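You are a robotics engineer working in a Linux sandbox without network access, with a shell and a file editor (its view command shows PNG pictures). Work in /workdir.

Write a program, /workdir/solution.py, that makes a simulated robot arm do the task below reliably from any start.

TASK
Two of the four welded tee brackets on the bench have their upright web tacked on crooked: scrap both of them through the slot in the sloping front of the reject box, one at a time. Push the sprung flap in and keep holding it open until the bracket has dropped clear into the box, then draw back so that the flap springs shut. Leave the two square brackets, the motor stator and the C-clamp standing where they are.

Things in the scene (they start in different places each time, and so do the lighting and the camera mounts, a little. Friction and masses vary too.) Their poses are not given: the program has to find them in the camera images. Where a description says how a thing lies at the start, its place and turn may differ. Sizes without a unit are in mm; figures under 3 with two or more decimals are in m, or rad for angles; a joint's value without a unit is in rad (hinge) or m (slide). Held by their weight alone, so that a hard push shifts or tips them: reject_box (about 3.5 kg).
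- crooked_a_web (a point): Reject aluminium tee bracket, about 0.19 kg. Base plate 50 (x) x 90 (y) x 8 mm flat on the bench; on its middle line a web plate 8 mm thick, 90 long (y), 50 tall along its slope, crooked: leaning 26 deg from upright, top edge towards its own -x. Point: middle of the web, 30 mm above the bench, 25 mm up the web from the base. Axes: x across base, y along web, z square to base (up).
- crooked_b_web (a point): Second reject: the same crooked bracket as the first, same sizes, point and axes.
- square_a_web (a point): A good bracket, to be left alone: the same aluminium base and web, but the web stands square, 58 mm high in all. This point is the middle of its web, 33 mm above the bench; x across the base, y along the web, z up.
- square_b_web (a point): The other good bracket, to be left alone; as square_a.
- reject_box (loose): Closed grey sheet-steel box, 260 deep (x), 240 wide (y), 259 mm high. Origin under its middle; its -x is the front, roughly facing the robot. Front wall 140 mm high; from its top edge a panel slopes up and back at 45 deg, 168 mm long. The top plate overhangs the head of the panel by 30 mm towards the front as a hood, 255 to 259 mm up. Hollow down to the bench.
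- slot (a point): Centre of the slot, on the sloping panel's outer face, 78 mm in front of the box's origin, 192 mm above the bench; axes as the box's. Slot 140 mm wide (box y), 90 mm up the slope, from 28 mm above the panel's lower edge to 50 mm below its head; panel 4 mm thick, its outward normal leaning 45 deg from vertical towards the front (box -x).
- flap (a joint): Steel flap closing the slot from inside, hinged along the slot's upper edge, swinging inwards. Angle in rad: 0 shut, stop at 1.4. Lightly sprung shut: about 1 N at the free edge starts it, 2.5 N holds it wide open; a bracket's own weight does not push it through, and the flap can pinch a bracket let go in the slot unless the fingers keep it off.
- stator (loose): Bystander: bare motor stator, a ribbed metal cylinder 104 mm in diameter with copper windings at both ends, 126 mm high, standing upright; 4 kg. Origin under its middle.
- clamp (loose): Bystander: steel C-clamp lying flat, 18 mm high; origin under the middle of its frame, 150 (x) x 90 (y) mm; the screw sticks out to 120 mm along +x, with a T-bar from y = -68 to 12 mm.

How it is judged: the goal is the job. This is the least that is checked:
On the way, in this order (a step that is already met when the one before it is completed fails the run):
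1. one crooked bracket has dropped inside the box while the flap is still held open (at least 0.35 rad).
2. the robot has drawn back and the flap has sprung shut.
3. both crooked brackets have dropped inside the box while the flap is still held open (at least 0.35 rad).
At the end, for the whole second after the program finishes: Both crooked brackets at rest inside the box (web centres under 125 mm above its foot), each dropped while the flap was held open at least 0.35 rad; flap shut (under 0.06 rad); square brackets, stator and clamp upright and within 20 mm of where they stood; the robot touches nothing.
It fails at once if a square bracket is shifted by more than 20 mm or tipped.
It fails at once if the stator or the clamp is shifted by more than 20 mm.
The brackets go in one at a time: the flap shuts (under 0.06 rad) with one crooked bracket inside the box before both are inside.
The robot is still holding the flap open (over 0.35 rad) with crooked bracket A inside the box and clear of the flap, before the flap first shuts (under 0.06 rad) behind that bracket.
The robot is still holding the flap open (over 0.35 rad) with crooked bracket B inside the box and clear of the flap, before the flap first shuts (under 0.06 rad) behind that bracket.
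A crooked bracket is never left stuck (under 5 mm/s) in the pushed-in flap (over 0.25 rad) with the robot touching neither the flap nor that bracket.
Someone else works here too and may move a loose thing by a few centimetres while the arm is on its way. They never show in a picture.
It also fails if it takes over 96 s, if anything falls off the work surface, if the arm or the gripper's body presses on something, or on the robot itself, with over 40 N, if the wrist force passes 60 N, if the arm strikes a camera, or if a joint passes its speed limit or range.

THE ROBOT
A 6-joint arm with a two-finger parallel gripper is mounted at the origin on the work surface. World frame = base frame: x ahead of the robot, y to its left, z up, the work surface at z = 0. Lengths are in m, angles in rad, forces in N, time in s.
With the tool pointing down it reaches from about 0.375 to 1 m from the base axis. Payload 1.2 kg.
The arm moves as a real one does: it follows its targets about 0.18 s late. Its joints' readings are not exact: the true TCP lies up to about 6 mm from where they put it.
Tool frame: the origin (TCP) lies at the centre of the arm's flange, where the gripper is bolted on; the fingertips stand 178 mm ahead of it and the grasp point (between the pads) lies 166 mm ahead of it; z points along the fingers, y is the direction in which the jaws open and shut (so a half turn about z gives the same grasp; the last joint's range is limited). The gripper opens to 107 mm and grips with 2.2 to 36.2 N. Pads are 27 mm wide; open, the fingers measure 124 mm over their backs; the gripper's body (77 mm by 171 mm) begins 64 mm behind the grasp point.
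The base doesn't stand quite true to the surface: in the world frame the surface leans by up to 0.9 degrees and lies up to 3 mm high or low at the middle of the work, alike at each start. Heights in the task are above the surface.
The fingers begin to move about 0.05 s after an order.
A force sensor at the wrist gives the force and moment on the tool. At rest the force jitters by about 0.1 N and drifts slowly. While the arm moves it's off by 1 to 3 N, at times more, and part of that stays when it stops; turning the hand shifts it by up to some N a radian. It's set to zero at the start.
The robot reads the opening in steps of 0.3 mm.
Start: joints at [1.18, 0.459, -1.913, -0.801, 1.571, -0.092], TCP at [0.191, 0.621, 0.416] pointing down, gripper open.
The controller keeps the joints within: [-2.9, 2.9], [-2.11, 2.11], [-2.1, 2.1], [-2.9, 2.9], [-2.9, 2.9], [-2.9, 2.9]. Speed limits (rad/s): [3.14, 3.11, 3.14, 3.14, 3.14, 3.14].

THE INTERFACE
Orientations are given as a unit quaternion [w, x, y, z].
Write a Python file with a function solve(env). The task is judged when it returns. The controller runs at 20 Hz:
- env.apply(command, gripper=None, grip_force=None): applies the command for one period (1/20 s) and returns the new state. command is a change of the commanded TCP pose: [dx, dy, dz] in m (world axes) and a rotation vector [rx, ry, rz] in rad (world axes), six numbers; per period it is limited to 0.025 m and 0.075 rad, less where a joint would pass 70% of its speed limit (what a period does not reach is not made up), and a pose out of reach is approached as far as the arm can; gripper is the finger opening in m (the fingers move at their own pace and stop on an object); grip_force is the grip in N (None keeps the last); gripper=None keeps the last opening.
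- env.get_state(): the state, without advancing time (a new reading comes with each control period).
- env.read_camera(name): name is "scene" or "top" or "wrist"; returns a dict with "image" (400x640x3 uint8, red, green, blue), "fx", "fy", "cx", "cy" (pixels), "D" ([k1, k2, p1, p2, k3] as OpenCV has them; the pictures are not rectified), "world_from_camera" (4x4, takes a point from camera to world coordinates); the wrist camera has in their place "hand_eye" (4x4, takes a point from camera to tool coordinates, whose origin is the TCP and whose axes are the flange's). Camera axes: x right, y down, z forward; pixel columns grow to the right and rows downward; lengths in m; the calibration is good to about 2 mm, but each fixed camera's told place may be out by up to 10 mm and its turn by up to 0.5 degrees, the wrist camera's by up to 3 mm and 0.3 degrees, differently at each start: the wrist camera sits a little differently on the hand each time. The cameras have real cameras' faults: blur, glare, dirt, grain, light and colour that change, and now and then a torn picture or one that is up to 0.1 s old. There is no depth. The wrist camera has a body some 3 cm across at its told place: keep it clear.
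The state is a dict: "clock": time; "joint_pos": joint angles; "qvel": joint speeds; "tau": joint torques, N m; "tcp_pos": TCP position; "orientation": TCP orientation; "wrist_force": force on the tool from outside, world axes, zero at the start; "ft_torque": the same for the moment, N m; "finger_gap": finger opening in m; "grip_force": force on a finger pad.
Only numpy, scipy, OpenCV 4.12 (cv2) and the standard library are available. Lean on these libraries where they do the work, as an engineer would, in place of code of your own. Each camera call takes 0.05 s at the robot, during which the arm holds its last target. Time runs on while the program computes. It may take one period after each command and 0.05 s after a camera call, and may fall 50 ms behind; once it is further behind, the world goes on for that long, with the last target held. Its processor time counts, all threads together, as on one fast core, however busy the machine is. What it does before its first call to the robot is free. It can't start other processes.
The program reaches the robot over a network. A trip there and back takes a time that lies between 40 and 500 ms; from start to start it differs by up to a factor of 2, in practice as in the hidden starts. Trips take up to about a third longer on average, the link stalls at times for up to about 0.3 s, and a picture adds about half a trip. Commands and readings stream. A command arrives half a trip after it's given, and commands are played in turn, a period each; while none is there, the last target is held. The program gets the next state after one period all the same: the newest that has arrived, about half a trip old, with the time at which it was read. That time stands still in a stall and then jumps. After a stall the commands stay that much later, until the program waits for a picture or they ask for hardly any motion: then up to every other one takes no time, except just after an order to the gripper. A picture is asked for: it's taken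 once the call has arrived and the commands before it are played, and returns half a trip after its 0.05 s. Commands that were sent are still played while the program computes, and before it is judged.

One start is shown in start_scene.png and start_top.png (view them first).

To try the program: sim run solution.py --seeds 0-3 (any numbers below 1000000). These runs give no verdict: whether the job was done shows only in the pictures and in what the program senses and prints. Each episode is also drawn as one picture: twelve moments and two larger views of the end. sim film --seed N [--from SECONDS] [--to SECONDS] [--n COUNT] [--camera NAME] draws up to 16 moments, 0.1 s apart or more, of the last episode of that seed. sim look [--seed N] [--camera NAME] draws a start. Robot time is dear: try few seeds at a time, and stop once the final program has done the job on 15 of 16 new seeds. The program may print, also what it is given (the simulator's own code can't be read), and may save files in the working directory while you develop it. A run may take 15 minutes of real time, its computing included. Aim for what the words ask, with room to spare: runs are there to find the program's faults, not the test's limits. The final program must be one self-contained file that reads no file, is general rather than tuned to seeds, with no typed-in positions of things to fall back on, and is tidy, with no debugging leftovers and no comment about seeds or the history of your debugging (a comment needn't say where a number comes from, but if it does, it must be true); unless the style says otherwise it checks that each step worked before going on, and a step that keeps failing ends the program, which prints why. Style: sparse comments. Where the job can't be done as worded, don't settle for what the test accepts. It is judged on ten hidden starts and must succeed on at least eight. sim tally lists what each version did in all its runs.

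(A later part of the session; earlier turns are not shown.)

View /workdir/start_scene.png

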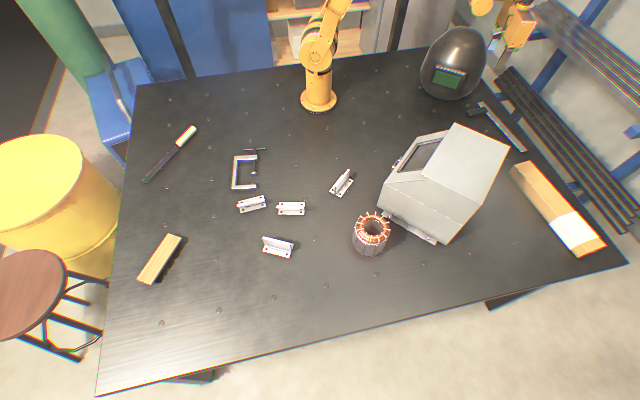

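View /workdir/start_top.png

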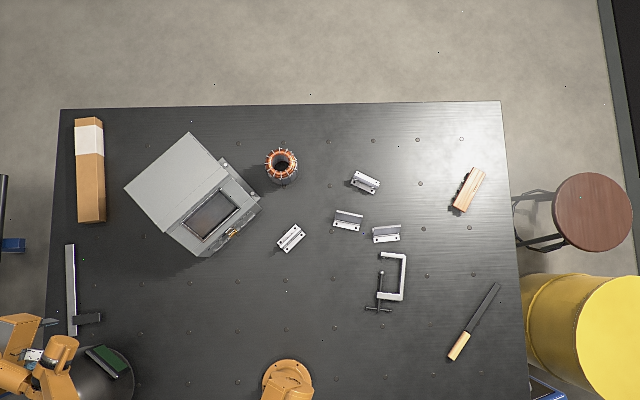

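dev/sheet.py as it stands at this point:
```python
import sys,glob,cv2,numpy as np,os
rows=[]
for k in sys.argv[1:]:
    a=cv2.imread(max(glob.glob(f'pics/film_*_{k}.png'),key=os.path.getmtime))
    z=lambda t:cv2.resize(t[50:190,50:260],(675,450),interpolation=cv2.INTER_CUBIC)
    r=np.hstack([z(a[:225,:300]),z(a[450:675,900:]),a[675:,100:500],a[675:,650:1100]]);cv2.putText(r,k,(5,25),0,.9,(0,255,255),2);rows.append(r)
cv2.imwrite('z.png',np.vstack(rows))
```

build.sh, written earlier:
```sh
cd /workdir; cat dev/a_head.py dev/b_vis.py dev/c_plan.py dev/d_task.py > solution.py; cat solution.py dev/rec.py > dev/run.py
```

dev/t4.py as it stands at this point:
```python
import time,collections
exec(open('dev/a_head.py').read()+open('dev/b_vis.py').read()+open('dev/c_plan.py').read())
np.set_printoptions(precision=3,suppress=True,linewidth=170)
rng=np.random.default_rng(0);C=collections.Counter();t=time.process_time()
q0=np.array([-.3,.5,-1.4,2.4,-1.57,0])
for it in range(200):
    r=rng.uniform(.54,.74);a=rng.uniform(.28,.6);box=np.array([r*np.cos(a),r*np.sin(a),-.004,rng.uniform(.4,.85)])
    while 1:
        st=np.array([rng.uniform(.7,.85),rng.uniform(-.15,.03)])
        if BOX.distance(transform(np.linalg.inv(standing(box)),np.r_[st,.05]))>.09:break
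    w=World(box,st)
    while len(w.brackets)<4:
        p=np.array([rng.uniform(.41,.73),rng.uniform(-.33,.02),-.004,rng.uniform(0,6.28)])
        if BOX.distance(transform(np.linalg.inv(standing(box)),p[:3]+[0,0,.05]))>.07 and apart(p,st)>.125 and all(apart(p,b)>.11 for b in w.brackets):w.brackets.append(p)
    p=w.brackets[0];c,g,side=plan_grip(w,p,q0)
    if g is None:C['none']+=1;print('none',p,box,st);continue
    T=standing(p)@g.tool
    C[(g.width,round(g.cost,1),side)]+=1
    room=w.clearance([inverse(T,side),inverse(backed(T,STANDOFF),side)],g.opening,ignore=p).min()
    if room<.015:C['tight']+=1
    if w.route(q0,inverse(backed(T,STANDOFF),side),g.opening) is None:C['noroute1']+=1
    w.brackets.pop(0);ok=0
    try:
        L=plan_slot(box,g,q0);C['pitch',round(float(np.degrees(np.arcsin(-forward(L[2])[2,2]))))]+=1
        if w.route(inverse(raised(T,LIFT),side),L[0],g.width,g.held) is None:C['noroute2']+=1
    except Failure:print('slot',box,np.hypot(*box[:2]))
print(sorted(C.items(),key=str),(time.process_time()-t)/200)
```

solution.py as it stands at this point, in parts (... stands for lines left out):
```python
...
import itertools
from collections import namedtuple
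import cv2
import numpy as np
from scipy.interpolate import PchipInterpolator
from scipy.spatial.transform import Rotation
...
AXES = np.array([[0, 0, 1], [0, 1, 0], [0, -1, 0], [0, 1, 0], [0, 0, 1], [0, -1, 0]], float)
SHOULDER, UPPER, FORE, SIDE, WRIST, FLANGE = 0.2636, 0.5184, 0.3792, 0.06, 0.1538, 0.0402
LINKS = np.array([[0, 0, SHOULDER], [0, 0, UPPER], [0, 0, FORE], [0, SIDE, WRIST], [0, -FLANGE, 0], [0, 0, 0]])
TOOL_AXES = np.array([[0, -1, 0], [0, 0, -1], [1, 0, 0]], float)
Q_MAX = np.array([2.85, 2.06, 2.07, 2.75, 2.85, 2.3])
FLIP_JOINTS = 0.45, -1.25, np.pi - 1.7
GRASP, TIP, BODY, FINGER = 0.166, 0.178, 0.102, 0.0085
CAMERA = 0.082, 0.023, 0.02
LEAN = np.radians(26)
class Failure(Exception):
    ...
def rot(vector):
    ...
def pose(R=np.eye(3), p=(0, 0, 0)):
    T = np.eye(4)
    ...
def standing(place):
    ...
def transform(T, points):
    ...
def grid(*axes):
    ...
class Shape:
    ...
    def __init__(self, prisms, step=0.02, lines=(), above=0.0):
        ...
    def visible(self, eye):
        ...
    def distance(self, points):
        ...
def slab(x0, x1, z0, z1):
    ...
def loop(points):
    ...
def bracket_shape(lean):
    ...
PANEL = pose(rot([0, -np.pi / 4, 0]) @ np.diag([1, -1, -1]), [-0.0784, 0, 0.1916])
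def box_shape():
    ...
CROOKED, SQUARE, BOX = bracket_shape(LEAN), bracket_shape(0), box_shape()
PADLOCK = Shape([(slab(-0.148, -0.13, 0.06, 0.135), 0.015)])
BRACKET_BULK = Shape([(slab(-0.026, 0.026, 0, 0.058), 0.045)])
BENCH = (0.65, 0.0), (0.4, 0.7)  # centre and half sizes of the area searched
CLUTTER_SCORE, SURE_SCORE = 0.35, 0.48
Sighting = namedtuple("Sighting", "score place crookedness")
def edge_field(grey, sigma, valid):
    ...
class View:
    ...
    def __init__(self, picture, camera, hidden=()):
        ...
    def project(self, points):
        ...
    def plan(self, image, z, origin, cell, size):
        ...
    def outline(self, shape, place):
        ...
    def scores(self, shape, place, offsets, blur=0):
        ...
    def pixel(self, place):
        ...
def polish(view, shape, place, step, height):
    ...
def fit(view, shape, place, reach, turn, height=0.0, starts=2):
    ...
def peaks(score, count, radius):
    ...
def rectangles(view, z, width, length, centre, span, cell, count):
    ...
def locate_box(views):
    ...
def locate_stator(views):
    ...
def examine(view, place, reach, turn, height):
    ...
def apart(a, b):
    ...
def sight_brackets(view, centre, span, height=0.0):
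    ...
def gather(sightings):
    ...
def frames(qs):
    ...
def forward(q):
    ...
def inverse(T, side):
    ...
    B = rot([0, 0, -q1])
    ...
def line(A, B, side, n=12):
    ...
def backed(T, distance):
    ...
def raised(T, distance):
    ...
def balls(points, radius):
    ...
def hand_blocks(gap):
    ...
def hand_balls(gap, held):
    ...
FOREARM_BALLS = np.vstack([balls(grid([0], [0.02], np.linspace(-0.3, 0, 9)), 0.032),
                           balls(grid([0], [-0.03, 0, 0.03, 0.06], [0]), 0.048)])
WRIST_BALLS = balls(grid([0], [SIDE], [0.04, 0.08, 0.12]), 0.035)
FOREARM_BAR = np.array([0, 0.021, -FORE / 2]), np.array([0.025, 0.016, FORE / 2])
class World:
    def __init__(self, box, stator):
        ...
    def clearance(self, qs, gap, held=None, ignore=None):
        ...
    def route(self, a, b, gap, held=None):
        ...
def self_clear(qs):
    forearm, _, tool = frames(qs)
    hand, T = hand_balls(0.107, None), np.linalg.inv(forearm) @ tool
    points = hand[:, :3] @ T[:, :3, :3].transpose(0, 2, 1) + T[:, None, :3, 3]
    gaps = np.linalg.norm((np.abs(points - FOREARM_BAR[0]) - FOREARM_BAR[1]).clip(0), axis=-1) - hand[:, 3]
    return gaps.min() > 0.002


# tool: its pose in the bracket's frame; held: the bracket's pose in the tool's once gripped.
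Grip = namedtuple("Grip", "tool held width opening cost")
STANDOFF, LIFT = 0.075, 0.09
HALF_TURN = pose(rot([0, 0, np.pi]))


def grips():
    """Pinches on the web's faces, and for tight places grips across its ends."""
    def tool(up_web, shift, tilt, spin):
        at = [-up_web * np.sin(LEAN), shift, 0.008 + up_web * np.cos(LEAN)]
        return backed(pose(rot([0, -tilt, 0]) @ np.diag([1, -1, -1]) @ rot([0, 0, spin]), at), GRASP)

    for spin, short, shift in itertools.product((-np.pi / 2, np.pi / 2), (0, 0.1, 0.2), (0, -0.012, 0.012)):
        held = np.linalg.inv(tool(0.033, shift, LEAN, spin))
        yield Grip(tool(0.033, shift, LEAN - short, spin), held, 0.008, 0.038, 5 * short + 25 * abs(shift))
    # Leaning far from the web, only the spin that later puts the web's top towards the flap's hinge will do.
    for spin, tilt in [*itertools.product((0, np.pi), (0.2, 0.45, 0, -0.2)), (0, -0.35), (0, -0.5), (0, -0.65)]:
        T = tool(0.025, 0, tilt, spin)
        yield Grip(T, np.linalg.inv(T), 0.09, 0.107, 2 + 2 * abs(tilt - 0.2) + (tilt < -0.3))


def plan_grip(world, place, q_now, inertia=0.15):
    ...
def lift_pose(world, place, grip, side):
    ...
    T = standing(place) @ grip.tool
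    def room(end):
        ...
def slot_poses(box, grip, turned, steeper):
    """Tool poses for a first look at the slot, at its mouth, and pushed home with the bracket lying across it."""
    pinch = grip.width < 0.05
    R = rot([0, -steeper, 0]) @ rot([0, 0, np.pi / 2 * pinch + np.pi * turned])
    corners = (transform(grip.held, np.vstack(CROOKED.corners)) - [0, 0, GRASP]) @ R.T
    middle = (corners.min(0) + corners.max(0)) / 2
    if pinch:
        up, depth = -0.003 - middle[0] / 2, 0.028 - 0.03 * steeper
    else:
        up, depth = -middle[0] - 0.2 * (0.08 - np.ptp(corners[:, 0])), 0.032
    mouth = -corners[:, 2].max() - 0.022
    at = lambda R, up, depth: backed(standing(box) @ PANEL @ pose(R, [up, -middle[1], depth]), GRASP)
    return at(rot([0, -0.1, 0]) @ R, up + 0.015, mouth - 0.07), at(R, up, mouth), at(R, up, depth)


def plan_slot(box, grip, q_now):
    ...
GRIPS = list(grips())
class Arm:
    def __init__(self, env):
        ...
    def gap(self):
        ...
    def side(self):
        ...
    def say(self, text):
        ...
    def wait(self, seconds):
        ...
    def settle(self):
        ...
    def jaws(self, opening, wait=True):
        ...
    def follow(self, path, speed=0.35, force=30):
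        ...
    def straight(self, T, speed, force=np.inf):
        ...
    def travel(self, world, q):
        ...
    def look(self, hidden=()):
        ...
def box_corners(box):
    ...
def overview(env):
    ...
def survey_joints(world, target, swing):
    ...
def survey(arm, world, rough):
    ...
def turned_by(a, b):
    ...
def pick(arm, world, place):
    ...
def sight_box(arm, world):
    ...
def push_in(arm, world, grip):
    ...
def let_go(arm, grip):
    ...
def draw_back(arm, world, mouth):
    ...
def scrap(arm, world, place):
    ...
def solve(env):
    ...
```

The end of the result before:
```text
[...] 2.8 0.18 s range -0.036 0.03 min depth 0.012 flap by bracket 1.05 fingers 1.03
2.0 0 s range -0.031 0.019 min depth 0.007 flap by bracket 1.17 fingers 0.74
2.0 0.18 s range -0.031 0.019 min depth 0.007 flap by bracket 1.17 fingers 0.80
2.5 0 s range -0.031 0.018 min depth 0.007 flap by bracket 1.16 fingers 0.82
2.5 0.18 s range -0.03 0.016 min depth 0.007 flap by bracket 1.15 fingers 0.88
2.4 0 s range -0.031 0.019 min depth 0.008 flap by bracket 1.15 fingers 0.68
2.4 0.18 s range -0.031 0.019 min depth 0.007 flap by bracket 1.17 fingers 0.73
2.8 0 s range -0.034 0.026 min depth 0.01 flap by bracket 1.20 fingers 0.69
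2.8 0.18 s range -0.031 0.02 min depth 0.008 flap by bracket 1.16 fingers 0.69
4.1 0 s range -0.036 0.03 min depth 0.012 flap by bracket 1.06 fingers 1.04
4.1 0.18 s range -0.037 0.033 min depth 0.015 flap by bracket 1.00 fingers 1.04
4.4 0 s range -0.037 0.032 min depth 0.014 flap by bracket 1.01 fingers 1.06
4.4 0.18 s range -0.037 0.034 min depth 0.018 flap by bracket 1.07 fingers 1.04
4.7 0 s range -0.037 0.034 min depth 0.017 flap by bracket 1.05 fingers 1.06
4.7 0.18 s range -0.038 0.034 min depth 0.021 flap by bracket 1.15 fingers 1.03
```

```bash
cd /workdir; cp dev/c_plan.py dev/c_plan.bak; python3 - <<'E'
s=open('dev/c_plan.py').read()
s=s.replace('''# tool: its pose in the bracket's frame; held: the bracket's pose in the tool's once gripped.
Grip = namedtuple("Grip", "tool held width opening cost")''','''# tool: its pose in the bracket's frame; held: the bracket's pose in the tool's once gripped;
# skew: the tool's turn about the jaws' axis, kept in the slot so that the bracket goes in square.
Grip = namedtuple("Grip", "tool held skew width opening cost")''')
s=s.replace("HALF_TURN = pose(rot([0, 0, np.pi]))\n","")
a=s.index("    def tool(up_web");b=s.index("    # Leaning far")
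s=s[:a]+'''    def tool(up_web, shift, tilt, spin, skew=0.0):
        at = [-up_web * np.sin(LEAN), shift, 0.008 + up_web * np.cos(LEAN)]
        R = rot([0, -tilt, 0]) @ np.diag([1, -1, -1]) @ rot([0, 0, spin]) @ rot([0, skew, 0])
        return backed(pose(R, at), GRASP)

    variants = [(0, 0), (-0.012, 0), (0.012, 0), (0, -0.2), (0, 0.2), (0, -0.4), (0, 0.4)]
    for spin, short, (shift, skew) in itertools.product((-np.pi / 2, np.pi / 2), (0, 0.1, 0.2), variants):
        held = np.linalg.inv(tool(0.033, shift, LEAN, spin, skew))
        cost = 5 * short + 25 * abs(shift) + 6 * abs(skew)
        yield Grip(tool(0.033, shift, LEAN - short, spin, skew), held, skew, 0.008, 0.038, cost)
'''+s[b:]
s=s.replace("yield Grip(T, np.linalg.inv(T), 0.09","yield Grip(T, np.linalg.inv(T), 0.0, 0.09")
s=s.replace("np.pi * turned])\n","np.pi * turned]) @ rot([0, grip.skew, 0])\n")
open('dev/c_plan.py','w').write(s)
E
sh dev/build.sh; export OMP_NUM_THREADS=1; sed -i 's/^    if w.route(q,plan_slot(box,g,q)\[0\].*/    try:C["noroute2"]+=w.route(q,plan_slot(box,g,q)[0],g.width,g.held) is None\n    except Failure:C["noslot"]+=1/' dev/t8.py; python3 dev/t8.py | tail -12; python3 dev/t4.py | tail; python3 - <<'E'
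exec(open('solution.py').read())
for g in GRIPS[:7]:
 for tu in(0,1):
  for st in (0,.18):
    box=np.zeros(4);H=np.linalg.inv(PANEL)@slot_poses(box,g,tu,st)[2]
    c=transform(H@g.held,np.vstack(CROOKED.corners));f=transform(H,grid([-.0135,.0135],[-.0285,.0285],[TIP]))
    ang=lambda c:np.arctan2(c[:,2]-.005,.045-c[:,0]).max()
    P=transform(PANEL@H,np.vstack([grid(*(np.linspace(a,b,15) for a,b in B)) for B in hand_blocks(.04) if B[2][1]<.11]))
    print(g.skew,tu,st,'s',c[:,0].min().round(3),c[:,0].max().round(3),'y',c[:,1].max().round(3),'flap %.2f %.2f'%(ang(c),ang(f)),'body room',BOX.distance(P).min().round(3))
E
```

```text
none [ 0.591 -0.038 -0.004  3.166] [-0.125 -0.19   0.   ] 2.53 0.195
none [ 0.581 -0.073 -0.004  4.521] [-0.195 -0.218  0.   ] 3.95 0.147
none [ 0.743 -0.01  -0.004  4.731] [ 0.04  -0.257  0.   ] 4.21 0.135
none [ 0.592 -0.036 -0.004  4.368] [-0.22  -0.193  0.   ] 3.85 0.137
none [ 0.589 -0.014 -0.004  4.968] [-0.107 -0.244  0.   ] 4.52 0.129
none [ 0.695  0.035 -0.004  3.701] [-0.032 -0.178  0.   ] 3.15 0.131
none [ 0.627 -0.07  -0.004  2.753] [-0.078 -0.253  0.   ] 2.32 0.106
none [ 0.658 -0.069 -0.004  5.402] [-0.088 -0.24   0.   ] 4.69 0.119
none [ 0.598 -0.041 -0.004  4.711] [-0.117 -0.237  0.   ] 4.24 0.123
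none [ 0.586 -0.005 -0.004  4.991] [-0.189 -0.117  0.   ] 4.39 0.24
[('all', 2845), ('none', 10), ('noroute2', 0), ('slant', 45), ((0.008, 0), 62), ((0.008, 0.3), 38), ((0.008, 0.5), 24), ((0.008, 0.8), 12), ((0.008, 1.0), 7), ((0.008, 1.2), 30), ((0.008, 1.3), 9), ((0.008, 1.7), 13), ((0.008, 2.2), 13), ((0.008, 2.4), 18), ((0.008, 2.9), 5), ((0.008, 3.4), 1), ((0.09, 2.0), 2), ((0.09, 2.4), 11), ((0.09, 2.8), 34), ((0.09, 4.1), 6), ((0.09, 4.4), 4), ((0.09, 4.7), 1)]
[('tight', 4), (('pitch', 44), 14), (('pitch', 45), 153), (('pitch', 48), 15), (('pitch', 50), 1), (('pitch', 52), 11), (('pitch', 54), 1), (('pitch', 55), 5), ((0.008, 0, -1), 71), ((0.008, 0, 1), 21), ((0.008, 0.3, -1), 9), ((0.008, 0.3, 1), 3), ((0.008, 0.5, -1), 16), ((0.008, 0.5, 1), 3), ((0.008, 0.8, -1), 3), ((0.008, 1.0, -1), 25), ((0.008, 1.0, 1), 4), ((0.008, 1.2, -1), 5), ((0.008, 1.3, -1), 6), ((0.008, 1.3, 1), 1), ((0.008, 1.7, -1), 3), ((0.008, 2.2, -1), 5), ((0.008, 2.2, 1), 3), ((0.09, 2.0, -1), 6), ((0.09, 2.4, -1), 9), ((0.09, 2.4, 1), 1), ((0.09, 2.8, -1), 4), ((0.09, 2.8, 1), 1), ((0.09, 4.1, -1), 1)] 0.15901494321499998
0 0 0 s -0.026 0.022 y 0.045 flap 1.16 1.04 body room 0.027
0 0 0.18 s -0.031 0.02 y 0.045 flap 1.11 1.05 body room 0.014
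0 1 0 s -0.028 0.02 y 0.045 flap 1.22 1.08 body room 0.026
0 1 0.18 s -0.03 0.015 y 0.045 flap 1.14 1.09 body room 0.013
0 0 0 s -0.026 0.022 y 0.045 flap 1.16 1.04 body room 0.027
0 0 0.18 s -0.031 0.02 y 0.045 flap 1.11 1.05 body room 0.014
0 1 0 s -0.028 0.02 y 0.045 flap 1.22 1.08 body room 0.026
0 1 0.18 s -0.03 0.015 y 0.045 flap 1.14 1.09 body room 0.013
0 0 0 s -0.026 0.022 y 0.045 flap 1.16 1.04 body room 0.027
0 0 0.18 s -0.031 0.02 y 0.045 flap 1.11 1.05 body room 0.014
0 1 0 s -0.028 0.02 y 0.045 flap 1.22 1.08 body room 0.026
0 1 0.18 s -0.03 0.015 y 0.045 flap 1.14 1.09 body room 0.013
-0.2 0 0 s -0.026 0.022 y 0.045 flap 1.16 1.07 body room 0.023
-0.2 0 0.18 s -0.031 0.02 y 0.045 flap 1.11 1.07 body room 0.011
-0.2 1 0 s -0.028 0.02 y 0.045 flap 1.22 1.11 body room 0.022
-0.2 1 0.18 s -0.03 0.015 y 0.045 flap 1.14 1.11 body room 0.01
0.2 0 0 s -0.026 0.022 y 0.045 flap 1.16 1.07 body room 0.023
0.2 0 0.18 s -0.031 0.02 y 0.045 flap 1.11 1.07 body room 0.011
0.2 1 0 s -0.028 0.02 y 0.045 flap 1.22 1.11 body room 0.022
0.2 1 0.18 s -0.03 0.015 y 0.045 flap 1.14 1.11 body room 0.01
-0.4 0 0 s -0.026 0.022 y 0.045 flap 1.16 1.09 body room 0.016
-0.4 0 0.18 s -0.031 0.02 y 0.045 flap 1.11 1.08 body room 0.007
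-0.4 1 0 s -0.028 0.02 y 0.045 flap 1.22 1.13 body room 0.015
-0.4 1 0.18 s -0.03 0.015 y 0.045 flap 1.14 1.12 body room 0.006
0.4 0 0 s -0.026 0.022 y 0.045 flap 1.16 1.09 body room 0.016
0.4 0 0.18 s -0.031 0.02 y 0.045 flap 1.11 1.08 body room 0.007
0.4 1 0 s -0.028 0.02 y 0.045 flap 1.22 1.13 body room 0.015
0.4 1 0.18 s -0.03 0.015 y 0.045 flap 1.14 1.12 body room 0.006
```

```bash
cd /workdir; sim run solution.py --seeds 105 | grep -v drawn; (cat solution.py; echo "GRIPS=[g for g in GRIPS if abs(g.skew)>.3]") > dev/runB.py; sim run dev/runB.py --seeds 2 | grep -v drawn; python3 dev/sheet.py 105 2; sim film --seed 105 --from 36 --to 51 --n 16 --camera wrist
```

View /workdir/z.png

View /workdir/pics/part_3_105.png

```text
seed 105: ran (53.53 s, 1.93 s of it while the program computed)
  peaks (forces smoothed over 0.04 s; joint_speed as a share of its limit): {'wrist_N': 8.6, 'joint_speed': 0.47}; upsets: ['crooked_a was moved 29 mm at 34.6 s']
  printed:
      7.2 s  crookedness of the brackets: [ 0.32  0.18 -0.2  -0.34]
      9.0 s  crookedness of the brackets: [ 0.22  0.15 -0.15 -0.32]
     14.8 s  bracket: match 0.85, crookedness 0.34, 5 mm from where it was expected
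     15.7 s  bracket: match 0.82, crookedness 0.39, 0 mm from where it was expected
     19.3 s  lifted, jaws at 8.0 mm
     24.5 s  box: match 0.67, 8 mm from where it was expected
     26.0 s  box: match 0.61, 1 mm from where it was expected
     31.4 s  flap on the fingers: 1.8 N held open, 1.5 N nearly shut
     33.4 s  bracket scrapped
     36.2 s  bracket: match 0.73, crookedness 0.22, 21 mm from where it was expected
     37.3 s  bracket: match 0.79, crookedness 0.33, 3 mm from where it was expected
     40.8 s  lifted, jaws at 89.8 mm
     43.0 s  box: match 0.82, 5 mm from where it was expected
     44.7 s  box: match 0.64, 0 mm from where it was expected
     50.2 s  flap on the fingers: 2.1 N held open, 2.3 N nearly shut
     52.1 s  bracket scrapped
     52.1 s  done
1 run
seed 2: ran (53.26 s, 1.64 s of it while the program computed)
  peaks (forces smoothed over 0.04 s; joint_speed as a share of its limit): {'wrist_N': 9.73, 'joint_speed': 0.48}; upsets: ['crooked_a was moved 19 mm at 11.6 s']
  printed:
      7.2 s  crookedness of the brackets: [ 0.31  0.13 -0.23 -0.28]
      9.0 s  crookedness of the brackets: [ 0.27  0.14 -0.22 -0.23]
     10.9 s  bracket: match 0.78, crookedness 0.33, 3 mm from where it was expected
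     14.2 s  lifted, jaws at 8.0 mm
     16.8 s  box: match 0.64, 5 mm from where it was expected
     18.3 s  box: match 0.61, 2 mm from where it was expected
     23.9 s  flap on the fingers: 1.5 N held open, 1.3 N nearly shut
     26.0 s  bracket scrapped
     31.2 s  bracket: match 0.77, crookedness 0.39, 16 mm from where it was expected
     35.0 s  bracket: match 0.76, crookedness 0.52, 4 mm from where it was expected
     38.5 s  lifted, jaws at 8.0 mm
     43.0 s  box: match 0.62, 6 mm from where it was expected
     44.4 s  box: match 0.60, 1 mm from where it was expected
     49.8 s  flap on the fingers: 1.6 N held open, 1.5 N nearly shut
     51.9 s  bracket scrapped
     51.9 s  done
1 run
picture: /workdir/pics/part_3_105.png
```

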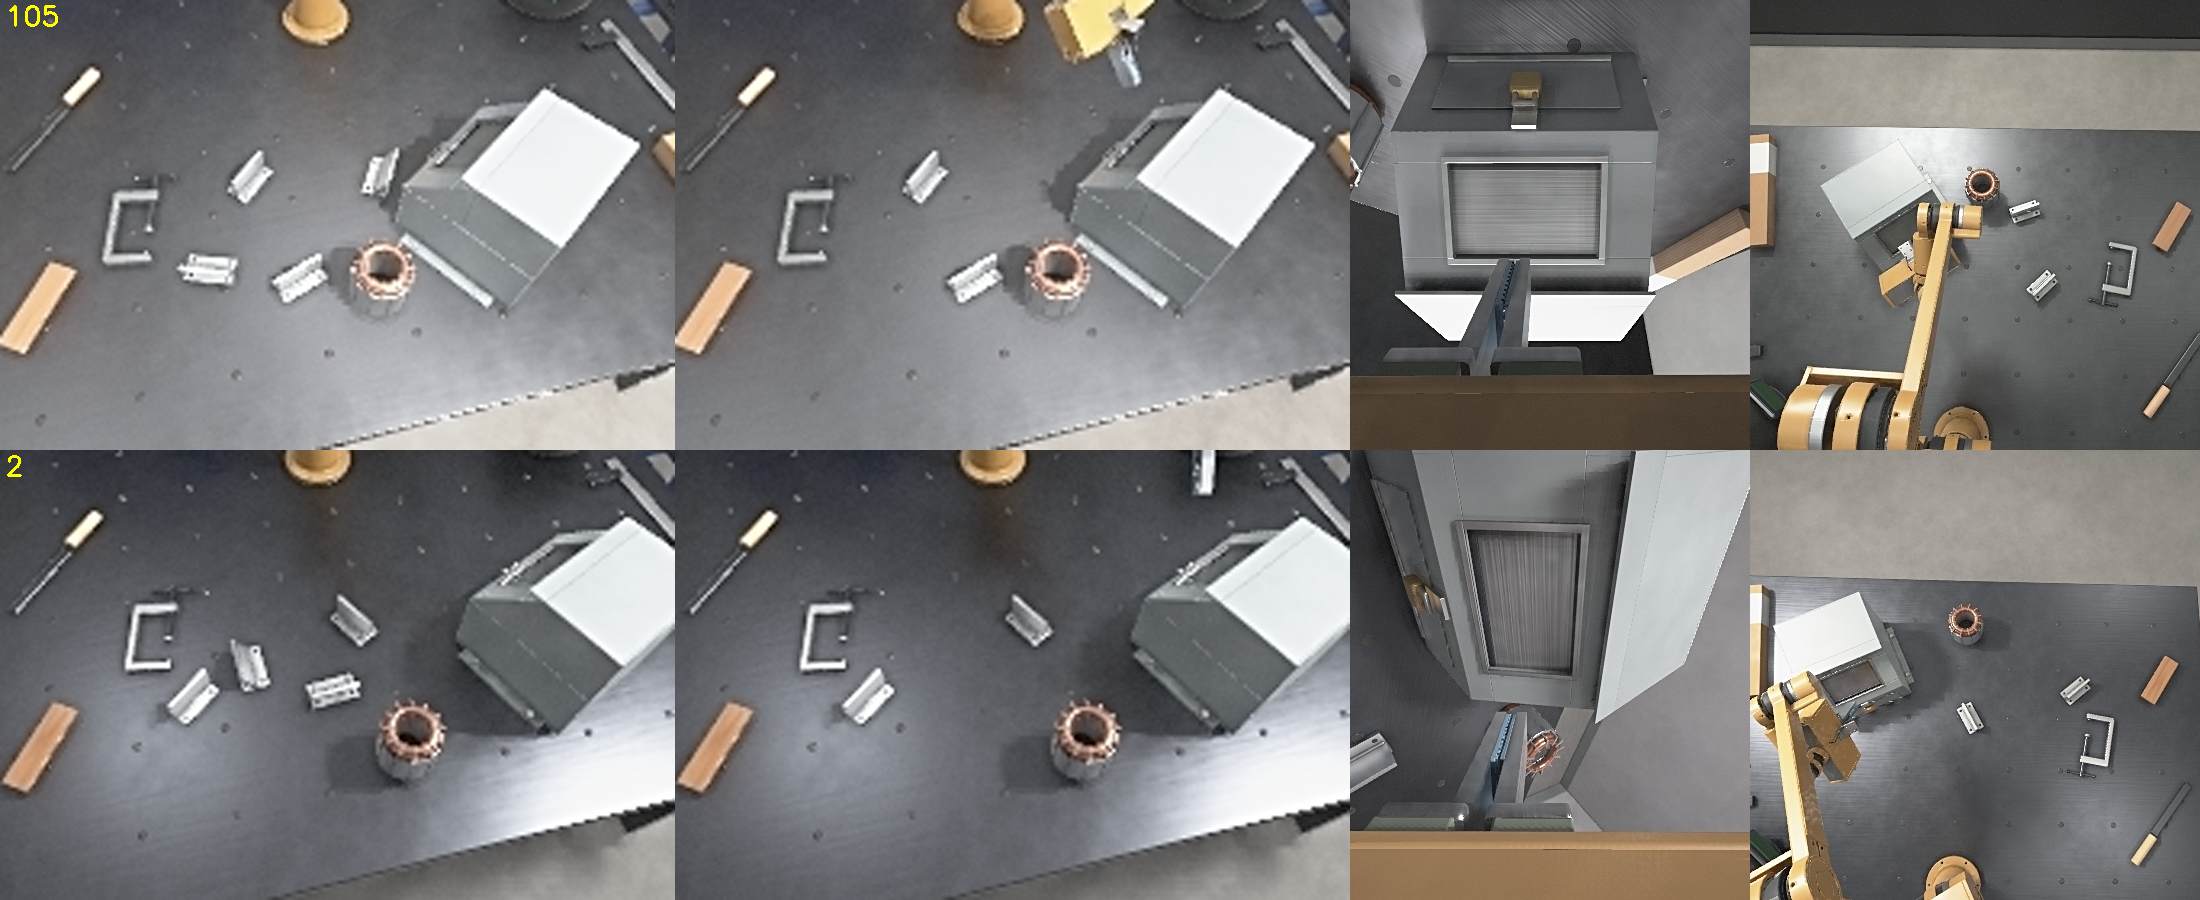

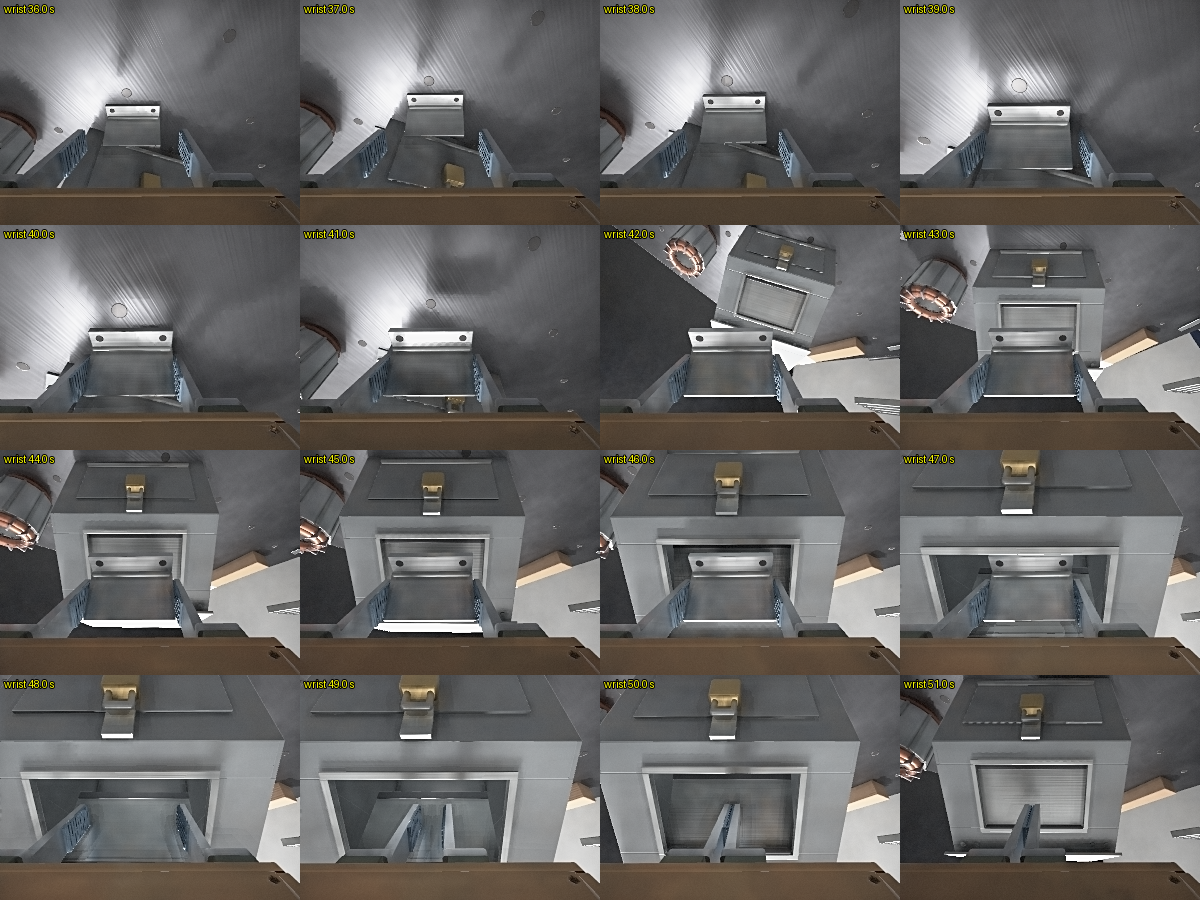

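```bash
cd /workdir; awk 'length>120' solution.py; md5sum solution.py; sim run solution.py --seeds 200-203 | tee log1.txt | grep -v "scrapped\|drawn\|box: \|printed\|of the brackets"; python3 dev/sheet.py 200 201 202 203
```

View /workdir/z.png

```text
6efb03c55a3e6ae58d44843a89081ba3  solution.py
seed 200: ran (55.06 s, 1.63 s of it while the program computed)
  peaks (forces smoothed over 0.04 s; joint_speed as a share of its limit): {'wrist_N': 6.91, 'joint_speed': 0.51}
     14.1 s  bracket: match 0.66, crookedness 0.25, 0 mm from where it was expected
     17.5 s  lifted, jaws at 8.0 mm
     29.3 s  flap on the fingers: 1.6 N held open, 1.4 N nearly shut
     36.4 s  bracket: match 0.72, crookedness 0.27, 1 mm from where it was expected
     39.8 s  lifted, jaws at 8.0 mm
     51.7 s  flap on the fingers: 1.6 N held open, 1.4 N nearly shut
     53.7 s  done
seed 201: ran (43.61 s, 1.73 s of it while the program computed)
  peaks (forces smoothed over 0.04 s; joint_speed as a share of its limit): {'wrist_N': 13.32, 'joint_speed': 0.48}
     10.2 s  bracket: match 0.74, crookedness 0.24, 2 mm from where it was expected
     13.7 s  lifted, jaws at 8.0 mm
     22.8 s  flap on the fingers: 1.6 N held open, 1.4 N nearly shut
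     27.8 s  bracket: match 0.85, crookedness 0.38, 2 mm from where it was expected
     31.2 s  lifted, jaws at 8.0 mm
     40.2 s  flap on the fingers: 1.6 N held open, 1.4 N nearly shut
     42.2 s  done
seed 202: ran (43.88 s, 1.64 s of it while the program computed)
  peaks (forces smoothed over 0.04 s; joint_speed as a share of its limit): {'wrist_N': 6.88, 'joint_speed': 0.47}
     11.2 s  bracket: match 0.67, crookedness 0.32, 1 mm from where it was expected
     14.6 s  lifted, jaws at 8.0 mm
     23.9 s  flap on the fingers: 1.5 N held open, 1.3 N nearly shut
     28.0 s  bracket: match 0.77, crookedness 0.27, 4 mm from where it was expected
     31.5 s  lifted, jaws at 8.0 mm
     40.5 s  flap on the fingers: 1.6 N held open, 1.4 N nearly shut
     42.5 s  done
seed 203: ran (52.83 s, 1.73 s of it while the program computed)
  peaks (forces smoothed over 0.04 s; joint_speed as a share of its limit): {'wrist_N': 6.53, 'joint_speed': 0.49}; upsets: ['crooked_a was moved 23 mm at 34.1 s']
     14.5 s  bracket: match 0.72, crookedness 0.27, 3 mm from where it was expected
     18.1 s  lifted, jaws at 8.0 mm
     30.1 s  flap on the fingers: 1.6 N held open, 1.5 N nearly shut
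     35.0 s  bracket: match 0.74, crookedness 0.32, 26 mm from where it was expected
     36.1 s  bracket: match 0.66, crookedness 0.27, 1 mm from where it was expected
     39.5 s  lifted, jaws at 8.0 mm
     49.4 s  flap on the fingers: 1.5 N held open, 1.4 N nearly shut
     51.4 s  done
4 run
```

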